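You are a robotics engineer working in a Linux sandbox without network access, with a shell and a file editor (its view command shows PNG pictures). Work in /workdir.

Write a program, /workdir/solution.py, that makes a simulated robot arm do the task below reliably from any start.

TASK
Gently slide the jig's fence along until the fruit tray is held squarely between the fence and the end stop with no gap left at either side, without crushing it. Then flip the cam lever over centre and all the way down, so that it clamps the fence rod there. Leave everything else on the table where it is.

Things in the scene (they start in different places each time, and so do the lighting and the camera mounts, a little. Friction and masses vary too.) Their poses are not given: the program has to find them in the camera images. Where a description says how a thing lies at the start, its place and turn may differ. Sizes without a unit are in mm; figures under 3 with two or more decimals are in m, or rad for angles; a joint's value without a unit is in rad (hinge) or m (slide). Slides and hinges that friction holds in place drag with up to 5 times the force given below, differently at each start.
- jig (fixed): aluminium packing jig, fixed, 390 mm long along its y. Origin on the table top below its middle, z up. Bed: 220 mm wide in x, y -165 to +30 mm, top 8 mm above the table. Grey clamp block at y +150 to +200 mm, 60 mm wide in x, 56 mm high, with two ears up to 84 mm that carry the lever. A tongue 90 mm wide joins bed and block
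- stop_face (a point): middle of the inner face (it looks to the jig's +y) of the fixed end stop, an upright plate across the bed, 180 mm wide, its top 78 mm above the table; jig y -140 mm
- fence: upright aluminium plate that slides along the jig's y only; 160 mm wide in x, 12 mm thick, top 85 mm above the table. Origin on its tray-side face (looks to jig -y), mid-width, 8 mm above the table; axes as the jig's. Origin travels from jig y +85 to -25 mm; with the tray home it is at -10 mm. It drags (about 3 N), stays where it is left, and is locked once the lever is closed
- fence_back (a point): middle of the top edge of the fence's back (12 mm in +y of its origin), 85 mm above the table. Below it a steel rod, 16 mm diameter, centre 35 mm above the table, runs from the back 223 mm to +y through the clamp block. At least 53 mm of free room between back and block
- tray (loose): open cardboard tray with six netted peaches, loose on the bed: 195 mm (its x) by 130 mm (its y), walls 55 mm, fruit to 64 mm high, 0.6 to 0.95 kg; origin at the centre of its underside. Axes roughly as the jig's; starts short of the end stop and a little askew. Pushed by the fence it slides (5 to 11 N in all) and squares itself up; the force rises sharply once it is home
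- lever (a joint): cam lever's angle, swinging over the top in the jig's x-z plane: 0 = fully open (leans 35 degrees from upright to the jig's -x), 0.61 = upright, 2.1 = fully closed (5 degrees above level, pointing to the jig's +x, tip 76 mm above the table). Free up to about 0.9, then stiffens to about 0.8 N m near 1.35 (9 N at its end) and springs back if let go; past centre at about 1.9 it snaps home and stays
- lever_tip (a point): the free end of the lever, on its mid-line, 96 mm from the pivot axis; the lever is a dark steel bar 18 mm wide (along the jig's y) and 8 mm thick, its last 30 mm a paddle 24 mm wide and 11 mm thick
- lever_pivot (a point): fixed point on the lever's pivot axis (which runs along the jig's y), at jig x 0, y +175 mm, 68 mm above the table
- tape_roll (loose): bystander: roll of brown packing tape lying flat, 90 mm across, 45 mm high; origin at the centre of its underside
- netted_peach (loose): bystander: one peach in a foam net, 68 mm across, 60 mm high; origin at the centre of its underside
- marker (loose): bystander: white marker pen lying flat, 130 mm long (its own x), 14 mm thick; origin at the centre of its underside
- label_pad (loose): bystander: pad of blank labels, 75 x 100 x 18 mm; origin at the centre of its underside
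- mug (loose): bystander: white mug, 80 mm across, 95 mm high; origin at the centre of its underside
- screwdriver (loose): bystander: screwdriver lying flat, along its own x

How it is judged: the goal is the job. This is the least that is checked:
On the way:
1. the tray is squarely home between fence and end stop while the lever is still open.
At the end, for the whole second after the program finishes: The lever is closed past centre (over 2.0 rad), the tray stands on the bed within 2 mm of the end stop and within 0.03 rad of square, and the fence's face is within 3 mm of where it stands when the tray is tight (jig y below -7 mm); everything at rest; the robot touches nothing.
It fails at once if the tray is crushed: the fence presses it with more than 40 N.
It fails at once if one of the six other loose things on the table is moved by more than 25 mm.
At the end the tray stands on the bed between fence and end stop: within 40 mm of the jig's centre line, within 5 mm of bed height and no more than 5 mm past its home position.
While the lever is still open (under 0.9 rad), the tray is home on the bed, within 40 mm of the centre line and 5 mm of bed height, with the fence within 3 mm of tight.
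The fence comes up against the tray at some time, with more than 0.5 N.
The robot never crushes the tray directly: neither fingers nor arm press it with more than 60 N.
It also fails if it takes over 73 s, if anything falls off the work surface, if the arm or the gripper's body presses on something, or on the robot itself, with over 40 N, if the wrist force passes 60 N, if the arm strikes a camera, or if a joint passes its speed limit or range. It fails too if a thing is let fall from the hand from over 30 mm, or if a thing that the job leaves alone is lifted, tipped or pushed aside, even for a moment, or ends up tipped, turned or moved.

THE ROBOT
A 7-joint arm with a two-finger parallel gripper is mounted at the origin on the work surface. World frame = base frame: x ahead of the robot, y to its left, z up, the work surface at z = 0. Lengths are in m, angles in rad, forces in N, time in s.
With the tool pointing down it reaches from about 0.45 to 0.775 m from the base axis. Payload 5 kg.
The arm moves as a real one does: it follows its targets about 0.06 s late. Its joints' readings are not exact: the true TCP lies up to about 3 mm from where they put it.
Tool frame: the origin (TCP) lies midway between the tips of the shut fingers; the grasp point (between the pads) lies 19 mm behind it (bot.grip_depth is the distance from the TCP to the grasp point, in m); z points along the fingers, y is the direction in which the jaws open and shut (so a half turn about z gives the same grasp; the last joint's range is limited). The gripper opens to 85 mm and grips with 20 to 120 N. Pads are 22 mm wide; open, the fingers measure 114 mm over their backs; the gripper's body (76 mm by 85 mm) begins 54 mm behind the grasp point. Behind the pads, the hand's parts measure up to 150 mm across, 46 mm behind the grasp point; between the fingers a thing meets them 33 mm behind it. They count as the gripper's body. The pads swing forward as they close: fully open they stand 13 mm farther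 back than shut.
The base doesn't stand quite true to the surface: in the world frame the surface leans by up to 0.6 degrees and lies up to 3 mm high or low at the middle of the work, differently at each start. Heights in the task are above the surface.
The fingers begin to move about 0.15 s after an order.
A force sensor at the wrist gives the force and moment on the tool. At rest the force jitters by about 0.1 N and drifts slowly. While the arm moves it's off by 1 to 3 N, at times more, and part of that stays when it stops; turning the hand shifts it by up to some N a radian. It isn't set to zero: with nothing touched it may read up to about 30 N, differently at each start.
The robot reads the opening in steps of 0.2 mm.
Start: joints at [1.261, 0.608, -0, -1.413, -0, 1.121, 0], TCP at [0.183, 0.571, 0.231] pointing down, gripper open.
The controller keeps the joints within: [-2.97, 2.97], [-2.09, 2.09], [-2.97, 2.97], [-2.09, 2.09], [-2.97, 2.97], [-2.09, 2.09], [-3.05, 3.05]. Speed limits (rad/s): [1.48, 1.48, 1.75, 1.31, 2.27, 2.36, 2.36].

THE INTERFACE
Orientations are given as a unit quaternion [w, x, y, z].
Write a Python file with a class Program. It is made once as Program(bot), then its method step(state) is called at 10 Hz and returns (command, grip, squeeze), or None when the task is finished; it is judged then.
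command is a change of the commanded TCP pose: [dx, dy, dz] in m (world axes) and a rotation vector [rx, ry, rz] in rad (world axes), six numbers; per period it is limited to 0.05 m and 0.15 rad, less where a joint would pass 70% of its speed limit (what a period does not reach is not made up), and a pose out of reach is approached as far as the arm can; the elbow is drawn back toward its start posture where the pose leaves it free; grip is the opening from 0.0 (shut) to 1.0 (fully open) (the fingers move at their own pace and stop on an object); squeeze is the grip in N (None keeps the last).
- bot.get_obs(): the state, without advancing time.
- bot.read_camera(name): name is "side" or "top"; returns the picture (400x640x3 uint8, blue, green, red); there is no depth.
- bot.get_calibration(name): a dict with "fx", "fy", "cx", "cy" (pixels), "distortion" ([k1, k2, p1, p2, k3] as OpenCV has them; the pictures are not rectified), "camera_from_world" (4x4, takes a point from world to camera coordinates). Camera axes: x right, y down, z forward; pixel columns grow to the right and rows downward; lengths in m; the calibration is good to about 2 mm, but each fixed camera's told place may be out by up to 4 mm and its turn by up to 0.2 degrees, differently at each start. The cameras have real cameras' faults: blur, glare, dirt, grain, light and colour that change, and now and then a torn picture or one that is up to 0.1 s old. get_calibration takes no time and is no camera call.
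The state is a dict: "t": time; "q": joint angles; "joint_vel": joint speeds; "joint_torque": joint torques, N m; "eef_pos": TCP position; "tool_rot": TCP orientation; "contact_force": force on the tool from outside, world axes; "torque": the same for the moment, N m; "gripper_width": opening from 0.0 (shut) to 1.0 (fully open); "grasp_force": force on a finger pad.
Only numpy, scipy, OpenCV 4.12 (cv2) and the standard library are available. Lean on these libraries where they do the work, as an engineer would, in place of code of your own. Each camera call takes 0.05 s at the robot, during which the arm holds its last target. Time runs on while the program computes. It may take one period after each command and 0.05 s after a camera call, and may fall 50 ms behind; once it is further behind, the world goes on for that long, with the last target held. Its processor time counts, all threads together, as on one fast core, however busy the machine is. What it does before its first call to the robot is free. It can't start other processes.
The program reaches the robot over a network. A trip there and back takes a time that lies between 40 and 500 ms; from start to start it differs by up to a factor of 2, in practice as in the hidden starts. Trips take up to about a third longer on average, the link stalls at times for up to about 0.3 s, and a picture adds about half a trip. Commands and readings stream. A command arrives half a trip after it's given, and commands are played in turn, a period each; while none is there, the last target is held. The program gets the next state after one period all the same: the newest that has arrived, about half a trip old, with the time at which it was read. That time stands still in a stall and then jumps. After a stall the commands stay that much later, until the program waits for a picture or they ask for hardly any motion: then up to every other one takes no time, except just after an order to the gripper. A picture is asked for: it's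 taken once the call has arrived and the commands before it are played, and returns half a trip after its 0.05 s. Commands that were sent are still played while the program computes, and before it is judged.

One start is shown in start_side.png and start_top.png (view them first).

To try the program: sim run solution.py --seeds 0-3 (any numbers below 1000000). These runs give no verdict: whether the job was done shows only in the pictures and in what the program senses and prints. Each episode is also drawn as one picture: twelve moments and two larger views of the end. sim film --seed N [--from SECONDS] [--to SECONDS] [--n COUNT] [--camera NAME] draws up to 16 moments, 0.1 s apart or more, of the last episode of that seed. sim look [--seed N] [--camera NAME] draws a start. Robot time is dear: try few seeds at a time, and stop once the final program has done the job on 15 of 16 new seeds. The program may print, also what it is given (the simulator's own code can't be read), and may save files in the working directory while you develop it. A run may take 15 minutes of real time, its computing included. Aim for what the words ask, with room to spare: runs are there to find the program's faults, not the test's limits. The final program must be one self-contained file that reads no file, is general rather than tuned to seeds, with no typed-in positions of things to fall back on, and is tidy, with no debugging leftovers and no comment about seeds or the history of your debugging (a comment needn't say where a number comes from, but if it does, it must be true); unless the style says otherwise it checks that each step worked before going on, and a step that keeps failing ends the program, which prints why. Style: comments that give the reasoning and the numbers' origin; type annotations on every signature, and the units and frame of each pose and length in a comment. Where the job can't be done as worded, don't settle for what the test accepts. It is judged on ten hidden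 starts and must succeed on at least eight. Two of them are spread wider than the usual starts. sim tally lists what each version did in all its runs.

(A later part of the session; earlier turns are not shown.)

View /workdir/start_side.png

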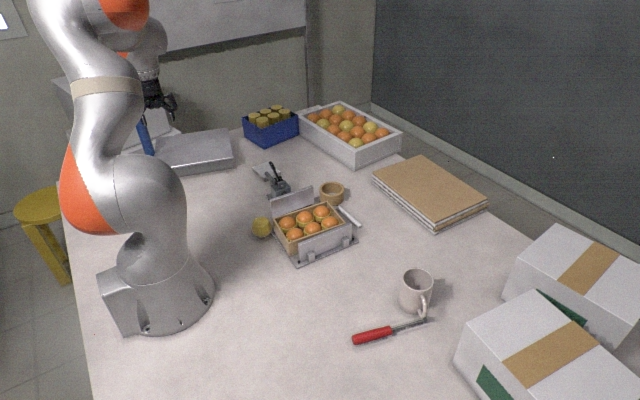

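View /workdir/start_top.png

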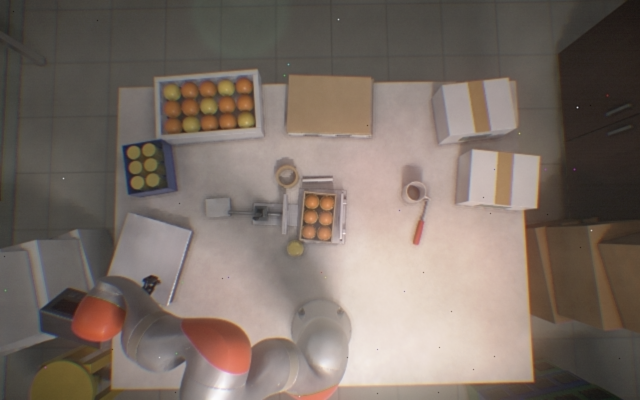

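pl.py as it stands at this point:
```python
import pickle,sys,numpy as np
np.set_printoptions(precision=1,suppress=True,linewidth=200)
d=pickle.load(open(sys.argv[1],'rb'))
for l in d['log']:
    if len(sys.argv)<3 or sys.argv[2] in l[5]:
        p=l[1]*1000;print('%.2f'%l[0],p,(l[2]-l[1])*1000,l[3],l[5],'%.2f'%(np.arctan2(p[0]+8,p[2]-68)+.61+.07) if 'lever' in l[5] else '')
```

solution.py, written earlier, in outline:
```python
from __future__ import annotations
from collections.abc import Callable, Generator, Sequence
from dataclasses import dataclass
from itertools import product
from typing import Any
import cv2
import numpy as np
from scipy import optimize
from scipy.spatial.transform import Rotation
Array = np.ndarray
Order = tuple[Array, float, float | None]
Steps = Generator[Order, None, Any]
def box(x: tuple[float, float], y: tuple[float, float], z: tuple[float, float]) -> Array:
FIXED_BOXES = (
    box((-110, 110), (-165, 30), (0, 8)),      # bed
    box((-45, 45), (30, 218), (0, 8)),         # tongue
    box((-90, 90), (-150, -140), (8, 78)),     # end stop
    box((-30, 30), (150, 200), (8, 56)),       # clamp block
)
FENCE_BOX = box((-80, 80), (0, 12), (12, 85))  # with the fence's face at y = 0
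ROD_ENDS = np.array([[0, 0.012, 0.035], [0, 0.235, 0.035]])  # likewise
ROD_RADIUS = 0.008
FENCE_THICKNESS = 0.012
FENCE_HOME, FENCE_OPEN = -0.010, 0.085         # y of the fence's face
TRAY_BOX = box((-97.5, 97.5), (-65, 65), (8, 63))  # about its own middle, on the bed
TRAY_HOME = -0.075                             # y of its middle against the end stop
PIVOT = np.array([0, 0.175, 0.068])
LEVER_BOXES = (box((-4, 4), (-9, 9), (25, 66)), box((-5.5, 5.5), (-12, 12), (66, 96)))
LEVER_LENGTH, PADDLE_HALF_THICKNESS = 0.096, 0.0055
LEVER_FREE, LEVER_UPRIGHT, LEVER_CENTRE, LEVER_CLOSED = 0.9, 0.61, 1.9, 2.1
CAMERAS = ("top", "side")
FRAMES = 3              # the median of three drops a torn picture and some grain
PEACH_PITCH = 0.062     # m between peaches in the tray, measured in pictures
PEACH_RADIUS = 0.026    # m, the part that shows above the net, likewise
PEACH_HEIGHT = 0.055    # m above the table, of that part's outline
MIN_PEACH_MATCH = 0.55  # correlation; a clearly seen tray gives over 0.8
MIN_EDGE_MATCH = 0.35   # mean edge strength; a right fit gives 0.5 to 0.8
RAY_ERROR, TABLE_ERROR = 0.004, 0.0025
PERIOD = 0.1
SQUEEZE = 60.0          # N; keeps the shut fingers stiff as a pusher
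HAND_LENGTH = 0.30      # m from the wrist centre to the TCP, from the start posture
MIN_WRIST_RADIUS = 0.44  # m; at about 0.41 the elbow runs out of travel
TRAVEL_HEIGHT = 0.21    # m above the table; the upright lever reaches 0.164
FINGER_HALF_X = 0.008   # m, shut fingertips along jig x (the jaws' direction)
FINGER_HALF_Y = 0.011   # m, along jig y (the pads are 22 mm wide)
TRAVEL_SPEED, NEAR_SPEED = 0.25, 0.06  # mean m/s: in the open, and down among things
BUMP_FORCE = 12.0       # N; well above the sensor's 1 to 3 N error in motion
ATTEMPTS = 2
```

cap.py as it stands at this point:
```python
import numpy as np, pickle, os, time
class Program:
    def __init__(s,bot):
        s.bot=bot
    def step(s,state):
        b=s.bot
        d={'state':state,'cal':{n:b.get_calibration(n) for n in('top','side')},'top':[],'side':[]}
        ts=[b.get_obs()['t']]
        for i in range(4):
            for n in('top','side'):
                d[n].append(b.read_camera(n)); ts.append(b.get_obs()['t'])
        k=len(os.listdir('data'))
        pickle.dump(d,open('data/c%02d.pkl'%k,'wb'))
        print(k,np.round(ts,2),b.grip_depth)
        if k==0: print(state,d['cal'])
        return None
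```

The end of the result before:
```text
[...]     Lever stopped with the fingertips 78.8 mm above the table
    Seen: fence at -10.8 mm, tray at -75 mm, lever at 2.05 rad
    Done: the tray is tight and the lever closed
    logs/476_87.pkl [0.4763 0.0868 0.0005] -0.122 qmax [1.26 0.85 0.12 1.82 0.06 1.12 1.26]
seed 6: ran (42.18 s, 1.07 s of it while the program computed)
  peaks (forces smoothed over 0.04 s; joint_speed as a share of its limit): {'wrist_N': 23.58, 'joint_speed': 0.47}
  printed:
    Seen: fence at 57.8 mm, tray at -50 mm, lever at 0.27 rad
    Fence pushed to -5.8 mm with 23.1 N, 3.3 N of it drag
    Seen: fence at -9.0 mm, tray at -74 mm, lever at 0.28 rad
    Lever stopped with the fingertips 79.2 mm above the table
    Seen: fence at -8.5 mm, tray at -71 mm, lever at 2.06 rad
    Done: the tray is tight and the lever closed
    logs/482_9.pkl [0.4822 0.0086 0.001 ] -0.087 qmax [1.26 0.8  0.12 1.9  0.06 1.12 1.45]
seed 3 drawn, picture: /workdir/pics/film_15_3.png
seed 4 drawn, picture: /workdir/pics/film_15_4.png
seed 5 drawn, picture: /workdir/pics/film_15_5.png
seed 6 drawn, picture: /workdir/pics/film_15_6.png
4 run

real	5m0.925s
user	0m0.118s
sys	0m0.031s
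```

```bash
cd /workdir; cat > st.py <<'E'
import pickle,sys,glob,numpy as np
np.set_printoptions(precision=1,suppress=True,linewidth=200)
for f in sys.argv[1:]:
    L=pickle.load(open(f,'rb'))['log']
    def F(k): return np.array([l[3] for l in L if l[5].endswith(k)]).reshape(-1,3)
    n=lambda a:np.linalg.norm(a,axis=1).max().round(1)
    r=[l for l in L if l[5].endswith('raise_lever/feel')]
    c=[l[1][0]*1000 for l in r if l[3][0]<-1.2]
    desc=np.array([l[3] for l in L if l[5].endswith('lower_to/move') and l[1][2]<.2 and abs(l[2][0]-l[1][0])<.002])
    last=np.array([l[3][2] for l in L if l[5].endswith('close_lever/feel') and l[2][2]<.095])
    print(f,'descent',n(desc),'raise',n(F('raise_lever/feel')),'free travel',round(c[0]-r[0][1][0]*1000,1) if c else None,'arc',n(F('close_lever/feel')),'false rise',(last-np.minimum.accumulate(last))[:-2].max().round(1),'maxdt',np.sort(np.diff([l[0] for l in L]))[-4].round(2))
E
python3 st.py logs/*; python3 pl.py logs/557_-36.pkl raise_lever/feel | cut -c1-70; python3 pl.py logs/476_87.pkl raise_lever/feel | cut -c1-70|awk 'NR%2'
```

View /workdir/pics/film_15_5.png

```text
logs/476_87.pkl descent 1.5 raise 1.6 free travel 17.2 arc 15.3 false rise 2.2 maxdt 0.1
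logs/482_9.pkl descent 1.2 raise 1.5 free travel 23.3 arc 19.3 false rise 1.9 maxdt 0.1
logs/509_-19.pkl descent 1.2 raise 2.1 free travel 16.3 arc 16.1 false rise 0.4 maxdt 0.1
logs/557_-36.pkl descent 1.4 raise 2.0 free travel 25.2 arc 22.7 false rise 2.2 maxdt 0.1
25.12 [-71.9 175.  116.4] [1.2 0.  0.8] [0. 0. 0.] achieve/close_lever
25.22 [-71.9 175.  116.4] [2.4 0.  1.7] [ 0.2 -0.1 -0.1] achieve/close
25.32 [-71. 175. 117.] [2.8 0.  1.9] [ 0.  -0.4  0.3] achieve/close_le
25.42 [-69.8 175.  117.8] [ 2.8 -0.   1.9] [0.  0.1 0.2] achieve/close
25.52 [-68.5 175.  118.6] [2.8 0.  1.9] [ 0.  -0.3  0. ] achieve/close
25.62 [-67.3 175.  119.5] [2.8 0.  1.9] [ 0.2 -0.5 -0.2] achieve/close
25.72 [-66.1 175.  120.3] [2.8 0.  1.9] [ 0.1 -0.6  0.4] achieve/close
25.82 [-64.9 175.  121.1] [ 2.8 -0.   1.9] [ 0.4 -0.2  0. ] achieve/cl
25.92 [-63.7 175.  122. ] [ 2.8 -0.   1.9] [ 0.1 -0.3  0.4] achieve/cl
26.02 [-62.5 175.  122.8] [2.8 0.  1.9] [ 0.   0.  -0.4] achieve/close
26.12 [-61.3 175.  123.6] [2.8 0.  1.9] [-0.1  0.2 -0.1] achieve/close
26.22 [-60.  175.  124.5] [ 2.8 -0.   1.9] [ 0.2  0.1 -0.3] achieve/cl
26.32 [-58.9 175.  125.3] [2.9 0.  1.9] [-0.5 -0.2 -0.9] achieve/close
26.42 [-57.7 175.  126.1] [2.9 0.  1.9] [-0.4 -0.2 -1.1] achieve/close
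26.52 [-56.5 175.  126.9] [2.9 0.  2. ] [-1.2 -0.1 -0.9] achieve/close
26.62 [-55.3 175.  127.7] [2.9 0.  1.9] [-0.5 -0.1 -0.5] achieve/close
26.72 [-54.  175.  128.6] [2.9 0.  2. ] [-0.8 -0.3 -0.8] achieve/close
26.82 [-52.8 175.  129.4] [2.9 0.  2. ] [-0.6 -0.5 -0.9] achieve/close
26.92 [-51.6 175.  130.2] [2.9 0.  1.9] [-0.7 -0.4 -0.8] achieve/close
27.02 [-50.4 175.  131.1] [3.  0.  1.9] [-0.9 -0.3 -0.7] achieve/close
27.12 [-49.1 175.  131.8] [3.  0.  1.8] [-0.8 -0.3 -0.6] achieve/close
27.22 [-47.9 175.  132.6] [3.  0.  1.8] [-0.8 -0.5 -1.1] achieve/close
27.32 [-46.6 175.  133.4] [3.  0.  1.8] [-1.3 -0.4 -0.9] achieve/close
27.42 [-45.4 175.  134.2] [3.  0.  1.7] [-1.  -0.3 -0.9] achieve/close
27.52 [-44.1 175.  134.9] [3.1 0.  1.7] [-1.3 -0.2 -1.5] achieve/close
27.62 [-42.8 175.  135.6] [ 3.1 -0.   1.7] [-0.5 -0.7 -1.2] achieve/cl
27.72 [-41.5 175.  136.4] [3.1 0.  1.6] [-0.7 -0.9 -0.5] achieve/close
27.82 [-40.2 175.  137.1] [3.1 0.  1.6] [-1.  -0.8 -0.6] achieve/close
27.92 [-38.9 175.  137.7] [3.1 0.  1.5] [-0.8 -0.5 -0.8] achieve/close
28.02 [-37.6 175.  138.4] [3.2 0.  1.5] [-0.9 -0.7 -0.9] achieve/close
28.12 [-36.3 175.  139. ] [3.2 0.  1.5] [-1.1 -0.7 -0.9] achieve/close
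28.22 [-34.9 175.  139.6] [3.2 0.  1.4] [-1.  -0.3 -0.8] achieve/close
28.32 [-33.6 175.  140.3] [3.2 0.  1.4] [-0.7 -0.4 -1.1] achieve/close
28.42 [-32.2 175.  140.8] [3.2 0.  1.3] [-0.5 -0.1 -0.6] achieve/close
28.52 [-30.9 175.  141.4] [3.2 0.  1.3] [-0.7  0.2 -0.7] achieve/close
28.62 [-29.5 175.  142. ] [3.3 0.  1.3] [-0.8 -0.1 -1.1] achieve/close
28.72 [-28.1 175.  142.5] [3.3 0.  1.2] [-1.   0.1 -1. ] achieve/close
28.82 [-26.7 175.  143. ] [3.3 0.  1.2] [-1.1  0.2 -1. ] achieve/close
28.92 [-25.4 175.  143.5] [3.3 0.  1.1] [-1.1 -0.2 -1.4] achieve/close
29.02 [-24. 175. 144.] [3.3 0.  1.1] [-0.6 -0.3 -0.8] achieve/close_le
29.12 [-22.6 175.  144.5] [ 3.4 -0.   1. ] [-1.  -0.4 -0.8] achieve/cl
29.22 [-21.2 175.  144.9] [3.4 0.  1. ] [-1.  -0.2 -1. ] achieve/close
29.32 [-19.8 175.  145.3] [3.4 0.  1. ] [-1.5 -0.1 -0.4] achieve/close
29.42 [-18.3 175.  145.7] [3.4 0.  0.9] [-0.7 -0.2 -0.2] achieve/close
29.52 [-16.9 175.  146.1] [3.4 0.  0.9] [-0.9 -0.4 -0.8] achieve/close
27.08 [-75.2 175.  113. ] [1.2 0.  0.9] [0. 0. 0.] achieve/close_lever
27.28 [-74.7 175.  113.4] [3.1 0.  2.2] [-0.5  0.3 -0.1] achieve/close
27.48 [-72.3 175.  115.2] [ 3.  -0.   2.2] [ 0.2 -0.1 -0. ] achieve/cl
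27.68 [-69.9 175.  116.9] [ 3.  -0.   2.2] [ 0.1 -0.5  0.3] achieve/cl
27.88 [-67.5 175.  118.7] [3.  0.  2.2] [-0.2 -0.3 -0.8] achieve/close
28.08 [-65.1 175.  120.4] [ 3.  -0.   2.2] [-0.5 -0.1 -0.1] achieve/cl
28.28 [-62.7 175.  122.2] [3.  0.  2.2] [-0.   0.1 -0.8] achieve/close
28.48 [-60.4 175.  123.9] [3.1 0.  2.2] [-0.9 -0.1 -0.6] achieve/close
28.68 [-58.  175.  125.6] [3.1 0.  2.3] [-1.4 -0.2 -0.5] achieve/close
28.88 [-55.6 175.  127.4] [3.1 0.  2.2] [-0.7 -0.4 -1. ] achieve/close
29.08 [-53.2 175.  129.1] [3.2 0.  2.1] [-0.7 -0.3 -1.4] achieve/close
29.28 [-50.7 175.  130.8] [3.2 0.  2.1] [-0.6  0.1 -0.7] achieve/close
29.48 [-48.3 175.  132.4] [3.3 0.  2. ] [-0.9 -0.1 -0.5] achieve/close
29.68 [-45.7 175.  133.9] [3.3 0.  1.9] [-0.8 -0.1 -0.6] achieve/close
29.88 [-43.2 175.  135.4] [3.4 0.  1.8] [-1.2 -0.3 -0.5] achieve/close
30.08 [-40.6 175.  136.8] [3.4 0.  1.7] [-0.5  0.3 -0.1] achieve/close
30.28 [-37.9 175.  138.2] [3.4 0.  1.6] [-0.5  0.1 -0.4] achieve/close
30.48 [-35.3 175.  139.5] [3.5 0.  1.6] [-0.2  0.  -0.5] achieve/close
30.68 [-32.6 175.  140.7] [3.5 0.  1.5] [-0.6  0.3 -0.3] achieve/close
30.88 [-29.8 175.  141.8] [3.6 0.  1.4] [-0.6 -0.1 -0.5] achieve/close
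31.08 [-27.1 175.  142.9] [3.6 0.  1.3] [-0.6  0.2 -0.8] achieve/close
31.28 [-24.3 175.  143.9] [3.7 0.  1.2] [-0.6 -0.4 -0.5] achieve/close
31.48 [-21.5 175.  144.8] [3.7 0.  1.1] [-0.4 -0.  -0.8] achieve/close
31.68 [-18.6 175.  145.7] [3.7 0.  1. ] [-0.7 -0.3 -1. ] achieve/close
```

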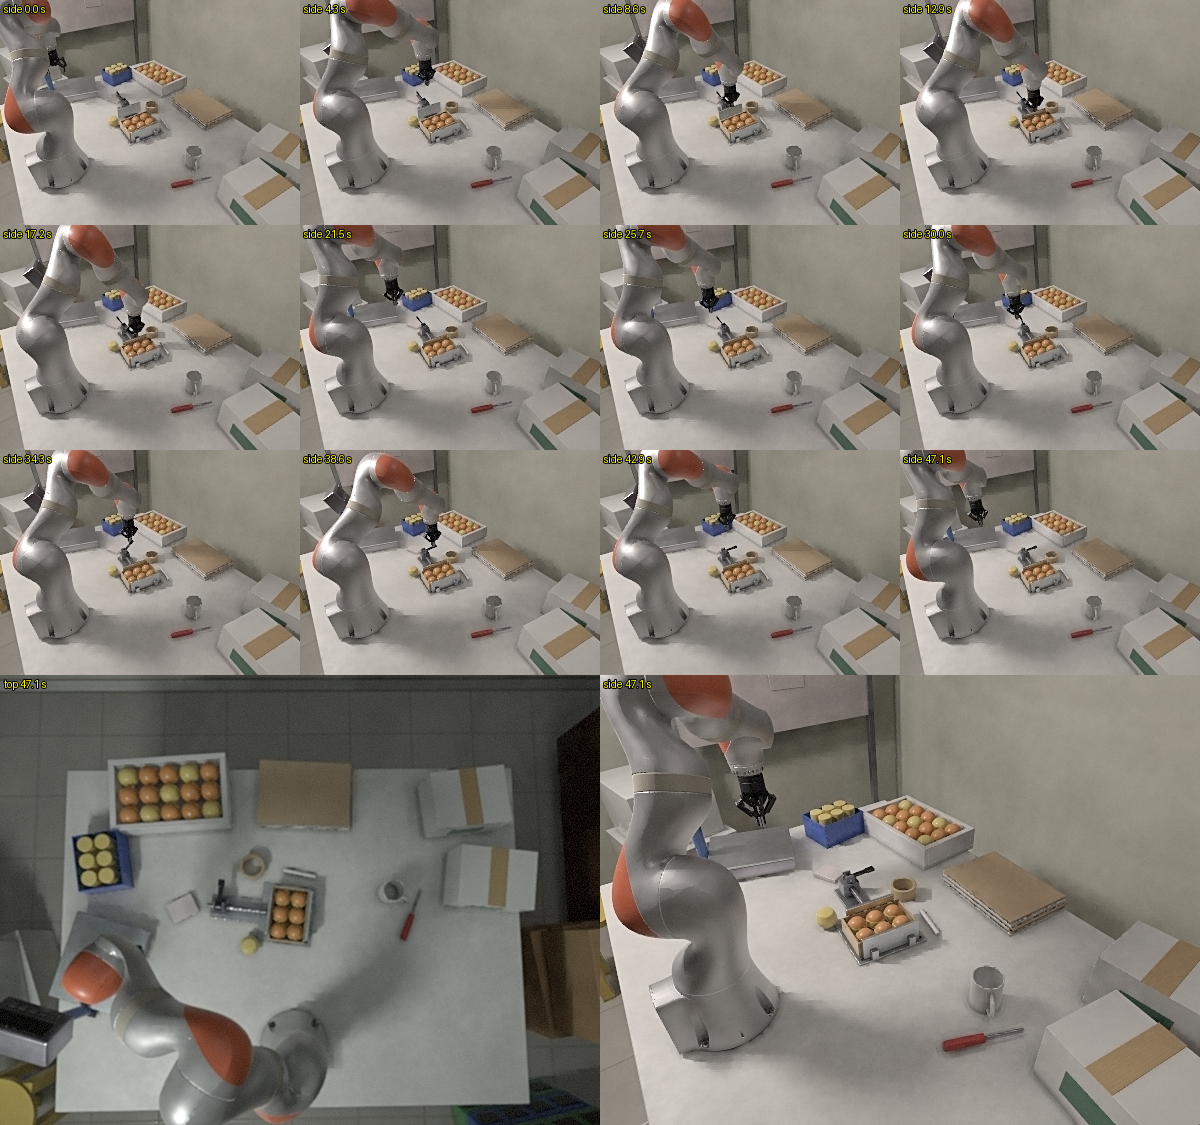

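```bash
cd /workdir; sed -i "s/range(4)/range(3)/; s/k=len(os.listdir('data'))/k=int(abs(d['cal']['top']['camera_from_world'][0,3])*1e7)/; s/data\/c%02d/data\/d%07d/; /if k==0/d" cap.py; sim run cap.py --seeds 100-117 | grep -c ran; ls data | wc -l
cat > tv3.py <<'E'
import pickle,glob,time,ov,solution,sys
from solution import *
from multiprocessing import Pool
cv2.setNumThreads(1)
def degrade(fr,cal,s,rng):
    v=View(cal,fr);c=v.project(s.origin+np.r_[rng.uniform(-.1,.1),rng.uniform(-.12,.2),0])
    Y,X=np.mgrid[:400,:640];g=(.6*np.exp(-((X-c[0])**2+(Y-c[1])**2)/2/rng.uniform(12,35)**2))[...,None]
    k=rng.uniform(.6,1.15)*rng.uniform(.92,1.08,3)
    return [(cv2.GaussianBlur(f*k,(0,0),.7)*(1-g)+g*170+rng.normal(0,4,f.shape)).clip(0,255).astype('uint8') for f in fr]
def go(f):
    d=pickle.load(open(f,'rb'));V=[View(d['cal'][n],d[n][:3]) for n in CAMERAS];s=survey(V,None)
    o=f"{f} {s.origin.round(3)} {s.yaw:.2f} dis {((s.view_poses[0]-s.view_poses[1])[:2]*1000).round(0)} {s} {s.tray.round(3)[[0,2]]}"
    rng=np.random.default_rng(1)
    for i in range(2):
        try:
            t=survey([View(d['cal'][n],degrade(d[n][:3],d['cal'][n],s,rng)) for n in CAMERAS],None)
            o+=f" | {np.linalg.norm(t.origin-s.origin)*1000:.0f} {t.yaw-s.yaw:.3f} {(t.fence-s.fence)*1000:.0f} {t.lever-s.lever:.2f}"
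        except StepFailed as e: o+=' | '+str(e)
    return o,cv2.resize(ov.draw(V,s),None,fx=.5,fy=.5,interpolation=cv2.INTER_AREA)
R=Pool(4).map(go,sorted(glob.glob('data/*.pkl')))
for o,_ in R:print(o)
I=[r[1] for r in R[6:]]
for k,J in enumerate((I[:10],I[10:])):cv2.imwrite('o%d.png'%(k+1),np.vstack([np.hstack(J[i:i+2]) for i in range(0,len(J)-1,2)]))
E
OMP_NUM_THREADS=1 python3 tv3.py
```

```text
18
24
data/c00.pkl [ 0.558 -0.042 -0.   ] -0.01 dis [2. 1.] fence at 83.6 mm, tray at -58 mm, lever at 0.17 rad [ 0.006 -0.015] | 1 0.000 -0 -0.01 | 3 0.020 -4 0.01
data/c01.pkl [ 0.431  0.123 -0.   ] -0.06 dis [6. 1.] fence at 69.9 mm, tray at -51 mm, lever at 0.41 rad [ 0.002 -0.009] | 1 -0.001 0 0.01 | 0 0.001 0 0.01
data/c02.pkl [ 0.473 -0.161 -0.001] -0.21 dis [11. -1.] fence at 67.7 mm, tray at -65 mm, lever at 0.27 rad [-0.009  0.042] | 1 -0.005 4 0.00 | 2 0.002 1 0.02
data/c03.pkl [ 0.534 -0.033 -0.001] 0.18 dis [-1. 13.] fence at 77.5 mm, tray at -54 mm, lever at 0.22 rad [ 0.007 -0.097] | 1 -0.001 -0 0.00 | 1 0.000 -1 -0.01
data/c04.pkl [ 0.509 -0.02  -0.   ] -0.03 dis [ 7. -3.] fence at 83.9 mm, tray at -50 mm, lever at 0.31 rad [-0.003  0.055] | 1 0.003 1 0.00 | 1 0.004 0 -0.01
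data/c05.pkl [0.476 0.087 0.001] -0.12 dis [-2. -4.] fence at 86.1 mm, tray at -58 mm, lever at 0.11 rad [-0.001  0.101] | 0 0.002 -0 0.01 | 1 0.003 -1 0.01
data/d0006740.pkl [ 0.562 -0.087 -0.001] -0.04 dis [7. 4.] fence at 57.6 mm, tray at -58 mm, lever at 0.11 rad [-0.006 -0.076] | 5 -0.014 -1 -0.05 | 2 -0.016 -2 -0.08
data/d0022868.pkl [ 0.478 -0.186 -0.   ] 0.01 dis [ 8. -1.] fence at 72.7 mm, tray at -53 mm, lever at 0.45 rad [0.002 0.065] | 1 0.008 0 0.00 | 1 0.008 0 -0.01
data/d0027750.pkl [0.515 0.072 0.001] -0.02 dis [-11.  -0.] fence at 78.1 mm, tray at -49 mm, lever at 0.36 rad [-0.009  0.001] | 0 0.001 1 0.01 | 0 0.003 0 0.01
data/d0034911.pkl [ 0.514 -0.037 -0.001] -0.09 dis [-3.  7.] fence at 70.8 mm, tray at -53 mm, lever at 0.12 rad [0.005 0.021] | 3 -0.004 5 0.03 | 3 -0.004 6 0.02
data/d0067326.pkl [ 0.489  0.026 -0.001] -0.03 dis [8. 9.] fence at 73.0 mm, tray at -51 mm, lever at 0.08 rad [ 0.006 -0.044] | 1 0.004 1 0.01 | 0 0.001 0 0.00
data/d0073846.pkl [0.518 0.001 0.001] 0.18 dis [-12.  -1.] fence at 69.2 mm, tray at -54 mm, lever at 0.24 rad [-0.003 -0.004] | 2 -0.008 0 -0.03 | 3 -0.012 0 -0.02
data/d0100697.pkl [ 0.535  0.04  -0.001] 0.13 dis [6. 4.] fence at 86.3 mm, tray at -52 mm, lever at 0.05 rad [-0.004  0.   ] | 6 -0.018 -0 0.04 | 5 -0.016 0 0.01
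data/d0101448.pkl [ 0.553 -0.04  -0.   ] -0.06 dis [0. 3.] fence at 70.9 mm, tray at -57 mm, lever at 0.01 rad [ 0.003 -0.056] | 2 -0.006 1 0.00 | 1 -0.012 1 0.00
data/d0145369.pkl [ 0.484  0.011 -0.001] 0.13 dis [12.  5.] fence at 57.5 mm, tray at -51 mm, lever at 0.04 rad [-0.007 -0.   ] | 0 0.002 -0 0.00 | 0 0.002 0 0.00
data/d0207261.pkl [ 0.443  0.017 -0.001] -0.12 dis [ 3. 13.] fence at 64.2 mm, tray at -52 mm, lever at 0.16 rad [ 0.008 -0.051] | 1 0.000 0 0.01 | 2 -0.001 1 0.01
data/d0233650.pkl [ 0.526 -0.028  0.001] 0.05 dis [-2. -9.] fence at 62.8 mm, tray at -45 mm, lever at 0.08 rad [ 0.003 -0.073] | 3 -0.003 6 -0.01 | 2 -0.002 5 -0.01
data/d0250191.pkl [ 0.496  0.076 -0.001] 0.15 dis [ 7. 10.] fence at 74.2 mm, tray at -43 mm, lever at 0.40 rad [ 0.004 -0.022] | 4 -0.013 -1 0.00 | 1 0.001 -0 -0.01
data/d0271780.pkl [0.495 0.011 0.001] -0.22 dis [ -7. -10.] fence at 73.1 mm, tray at -47 mm, lever at 0.09 rad [-0.007  0.098] | 0 0.000 0 0.01 | 0 0.000 -1 0.01
data/d0283901.pkl [ 0.531 -0.199  0.001] 0.07 dis [-10.  -8.] fence at 68.1 mm, tray at -55 mm, lever at 0.23 rad [ 0.004 -0.087] | 1 0.005 -1 0.01 | 1 -0.004 -1 -0.01
data/d0308047.pkl [ 0.517 -0.012 -0.   ] -0.24 dis [1. 1.] fence at 57.9 mm, tray at -44 mm, lever at 0.22 rad [ 0.008 -0.035] | 0 -0.001 -0 0.02 | 0 -0.000 -0 0.01
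data/d0339575.pkl [ 0.463 -0.091 -0.001] -0.20 dis [3. 4.] fence at 72.3 mm, tray at -57 mm, lever at 0.29 rad [0.007 0.081] | 3 0.007 0 0.02 | 0 0.001 0 0.01
data/d0388945.pkl [ 0.536 -0.07   0.   ] 0.08 dis [ 5. -3.] fence at 70.4 mm, tray at -45 mm, lever at 0.01 rad [0.002 0.051] | 2 -0.003 2 0.01 | 1 -0.001 9 0.01
data/d0532427.pkl [ 0.497 -0.072  0.002] -0.10 dis [ -1. -14.] fence at 67.4 mm, tray at -52 mm, lever at 0.05 rad [-0.005  0.077] | 9 0.000 10 0.00 | 1 0.006 -0 0.01
```

View /workdir/o1.png

View /workdir/o2.png

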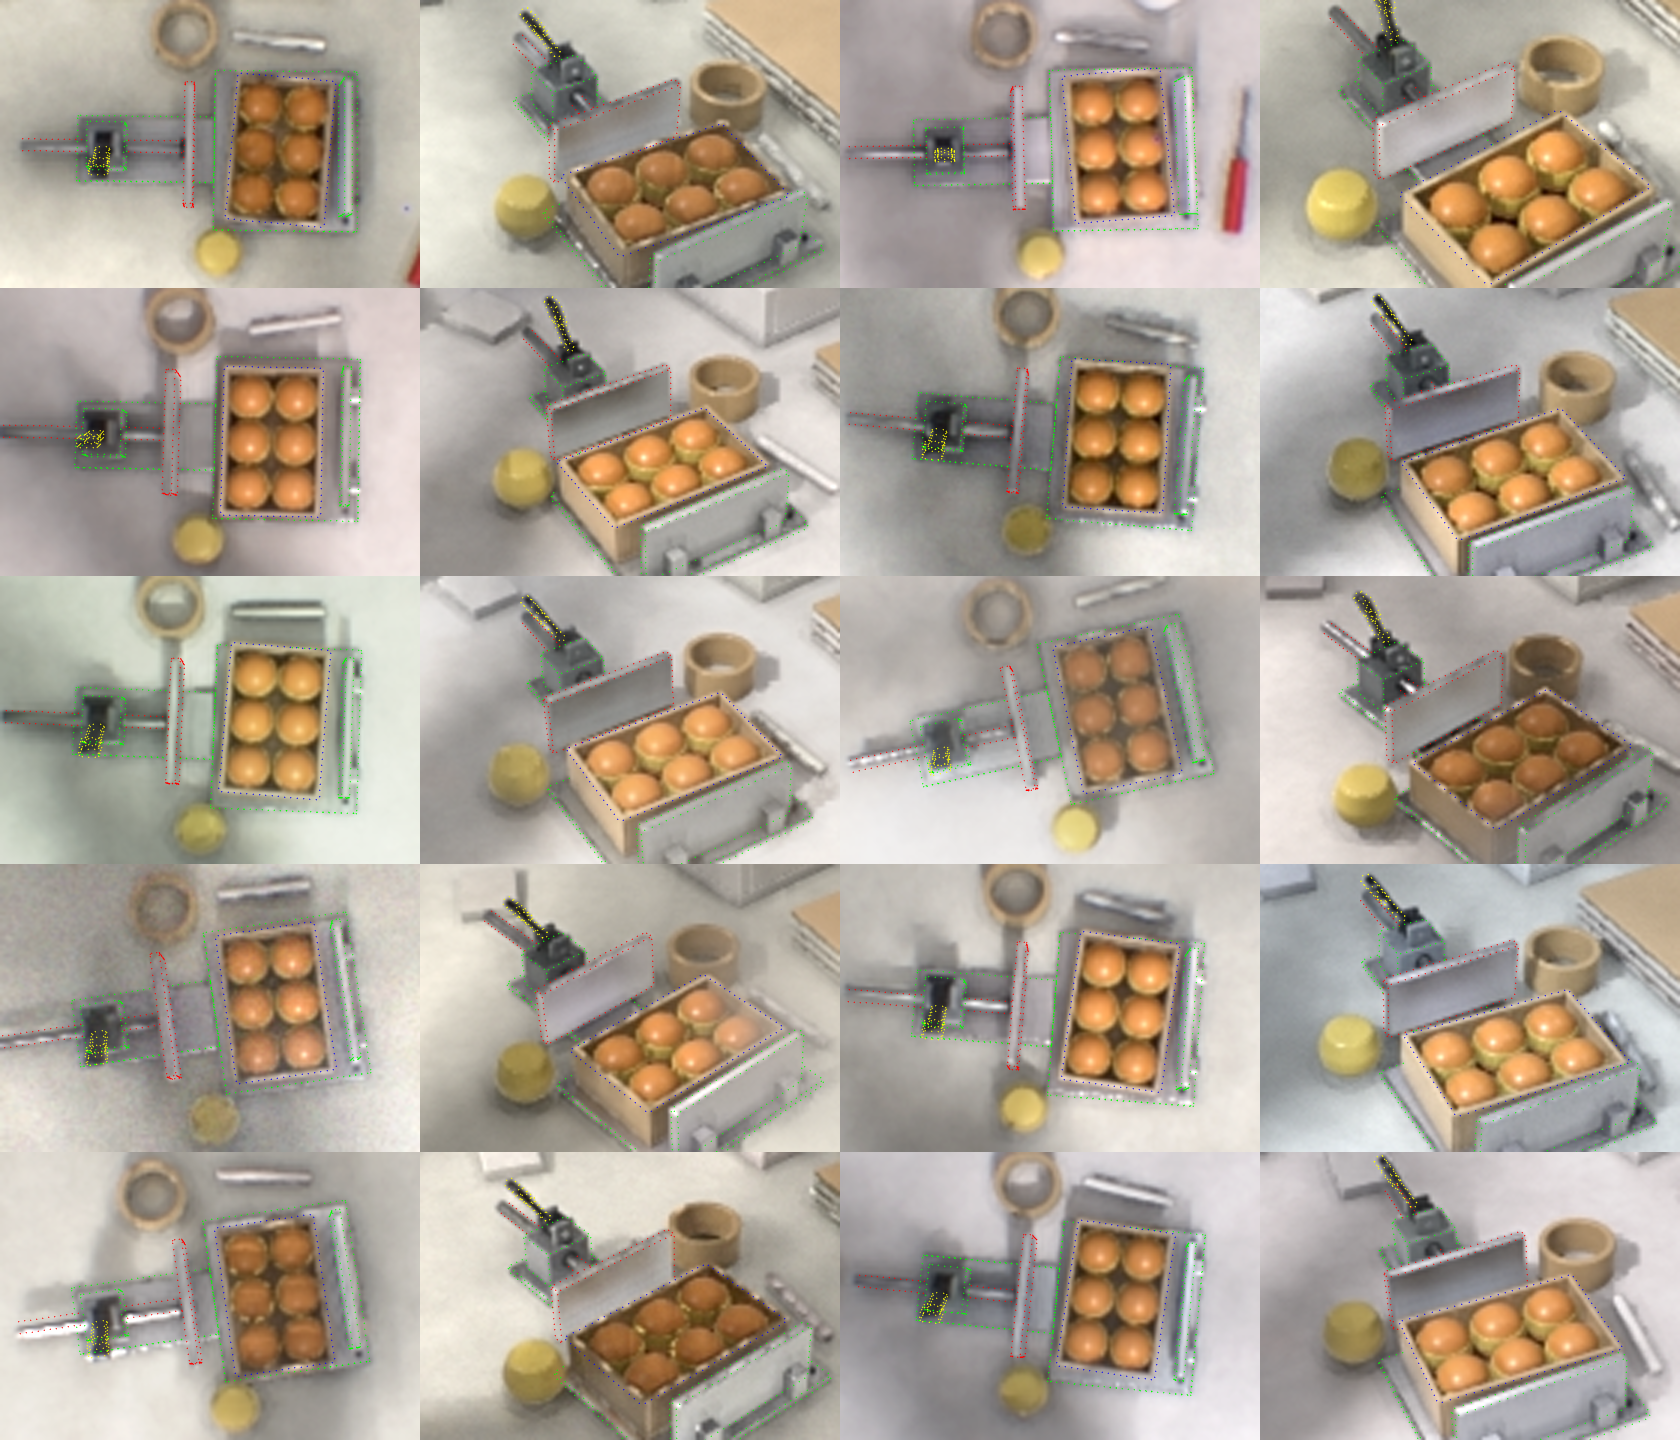

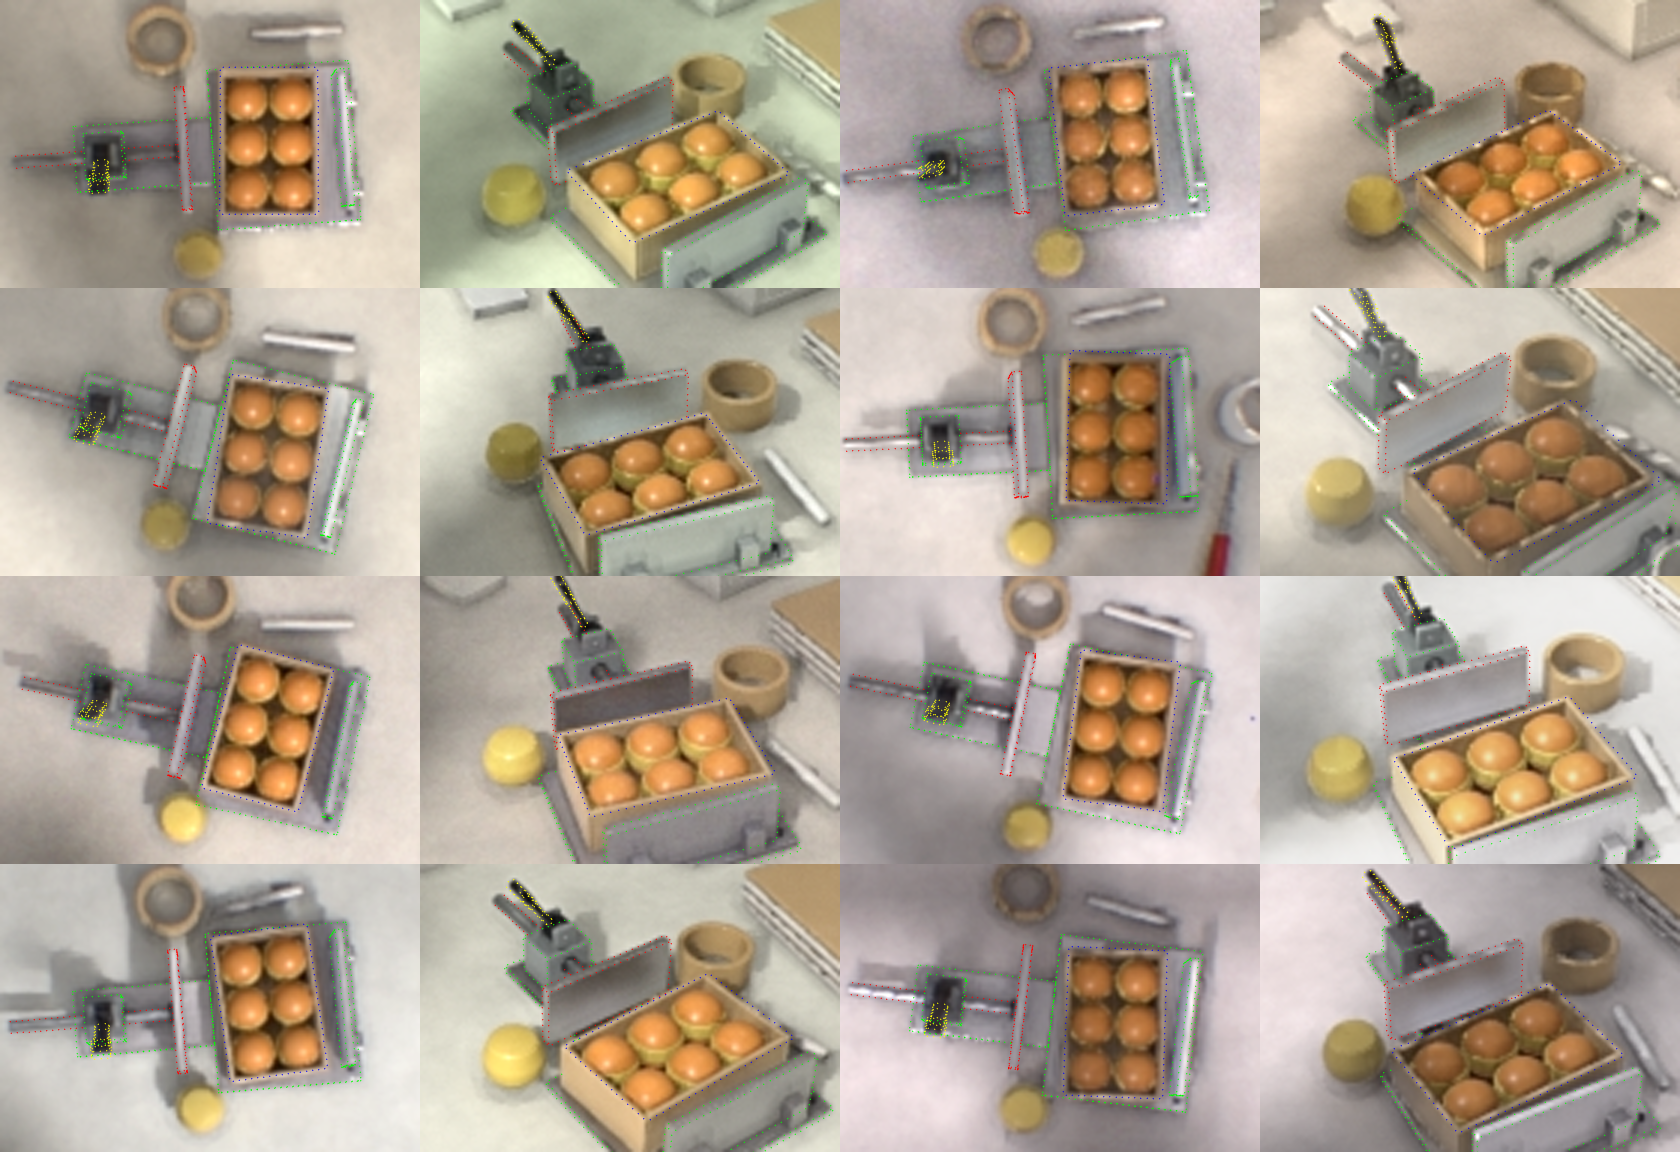

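```bash
cd /workdir; cat > tv4.py <<'E'
import pickle,glob
from solution import *
from multiprocessing import Pool
src=open('tv3.py').read();exec(src[src.index('def degrade'):src.index('def go')])
cv2.setNumThreads(1)
def go(f):
    d=pickle.load(open(f,'rb'));P=d['pics'];fr=lambda k,c:[im for m,im in P[k*6:k*6+6] if m==c]
    s=survey([View(d['cal'][c],fr(0,c)) for c in CAMERAS],None);rng=np.random.default_rng(0);o=f
    for i in range(8):
        t=survey([View(d['cal'][c],degrade(fr(1+i%2,c),d['cal'][c],s,rng)) for c in CAMERAS],s)
        o+=f" | {t.fence*1000:.1f} {t.tray[1]*1000:.0f} {t.lever:.2f}"
    return o
for o in Pool(4).map(go,glob.glob('logs/*')+glob.glob('old/*')):print(o)
E
OMP_NUM_THREADS=1 python3 tv4.py
```

```text
logs/509_-19.pkl | -8.4 -77 0.30 | -8.9 -74 2.08 | -10.3 -80 0.30 | -16.7 -82 2.06 | -8.2 -77 0.30 | -8.2 -77 2.06 | -17.8 -86 0.31 | -9.1 -78 2.07
logs/476_87.pkl | -10.6 -75 0.15 | -10.8 -75 2.06 | -10.7 -75 0.14 | -10.9 -75 2.05 | -10.5 -75 0.15 | -10.8 -75 2.06 | -11.3 -75 0.14 | -10.2 -76 2.05
logs/482_9.pkl | -9.1 -79 0.30 | -20.6 -86 2.05 | -19.4 -85 0.28 | -18.5 -84 2.05 | -9.3 -79 0.29 | -9.8 -75 2.07 | -9.5 -75 0.28 | -19.2 -84 2.04
logs/557_-36.pkl | -8.6 -78 0.20 | -13.6 -80 2.11 | -12.0 -78 0.18 | -17.0 -83 2.09 | -9.4 -75 0.16 | -9.5 -75 2.09 | -14.0 -80 0.20 | -10.9 -77 2.10
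old/534_-35.pkl | -11.0 -81 0.22 | -23.4 -76 2.13 | -23.2 -77 0.21 | -24.2 -77 2.13 | -24.1 -77 0.22 | -23.4 -79 2.13 | -24.4 -77 0.22 | -23.5 -78 2.13
old/431_123.pkl | -8.8 -75 0.41 | -8.4 -75 2.05 | -8.0 -75 0.42 | -8.2 -75 2.04 | -9.2 -75 0.42 | -8.6 -75 2.05 | -9.2 -75 0.42 | -8.6 -75 2.04
old/557_-42.pkl | -8.7 -78 0.19 | -12.4 -79 1.85 | -12.0 -78 0.18 | -17.0 -83 1.83 | -9.1 -75 0.16 | -9.2 -75 1.83 | -13.0 -80 0.18 | -11.0 -77 1.83
old/472_-165.pkl | -8.4 -79 0.28 | -10.8 -83 2.07 | -10.0 -84 0.31 | -10.7 -78 2.06 | -8.6 -78 0.31 | -8.7 -78 2.07 | -10.4 -83 0.31 | -10.2 -82 2.08
```

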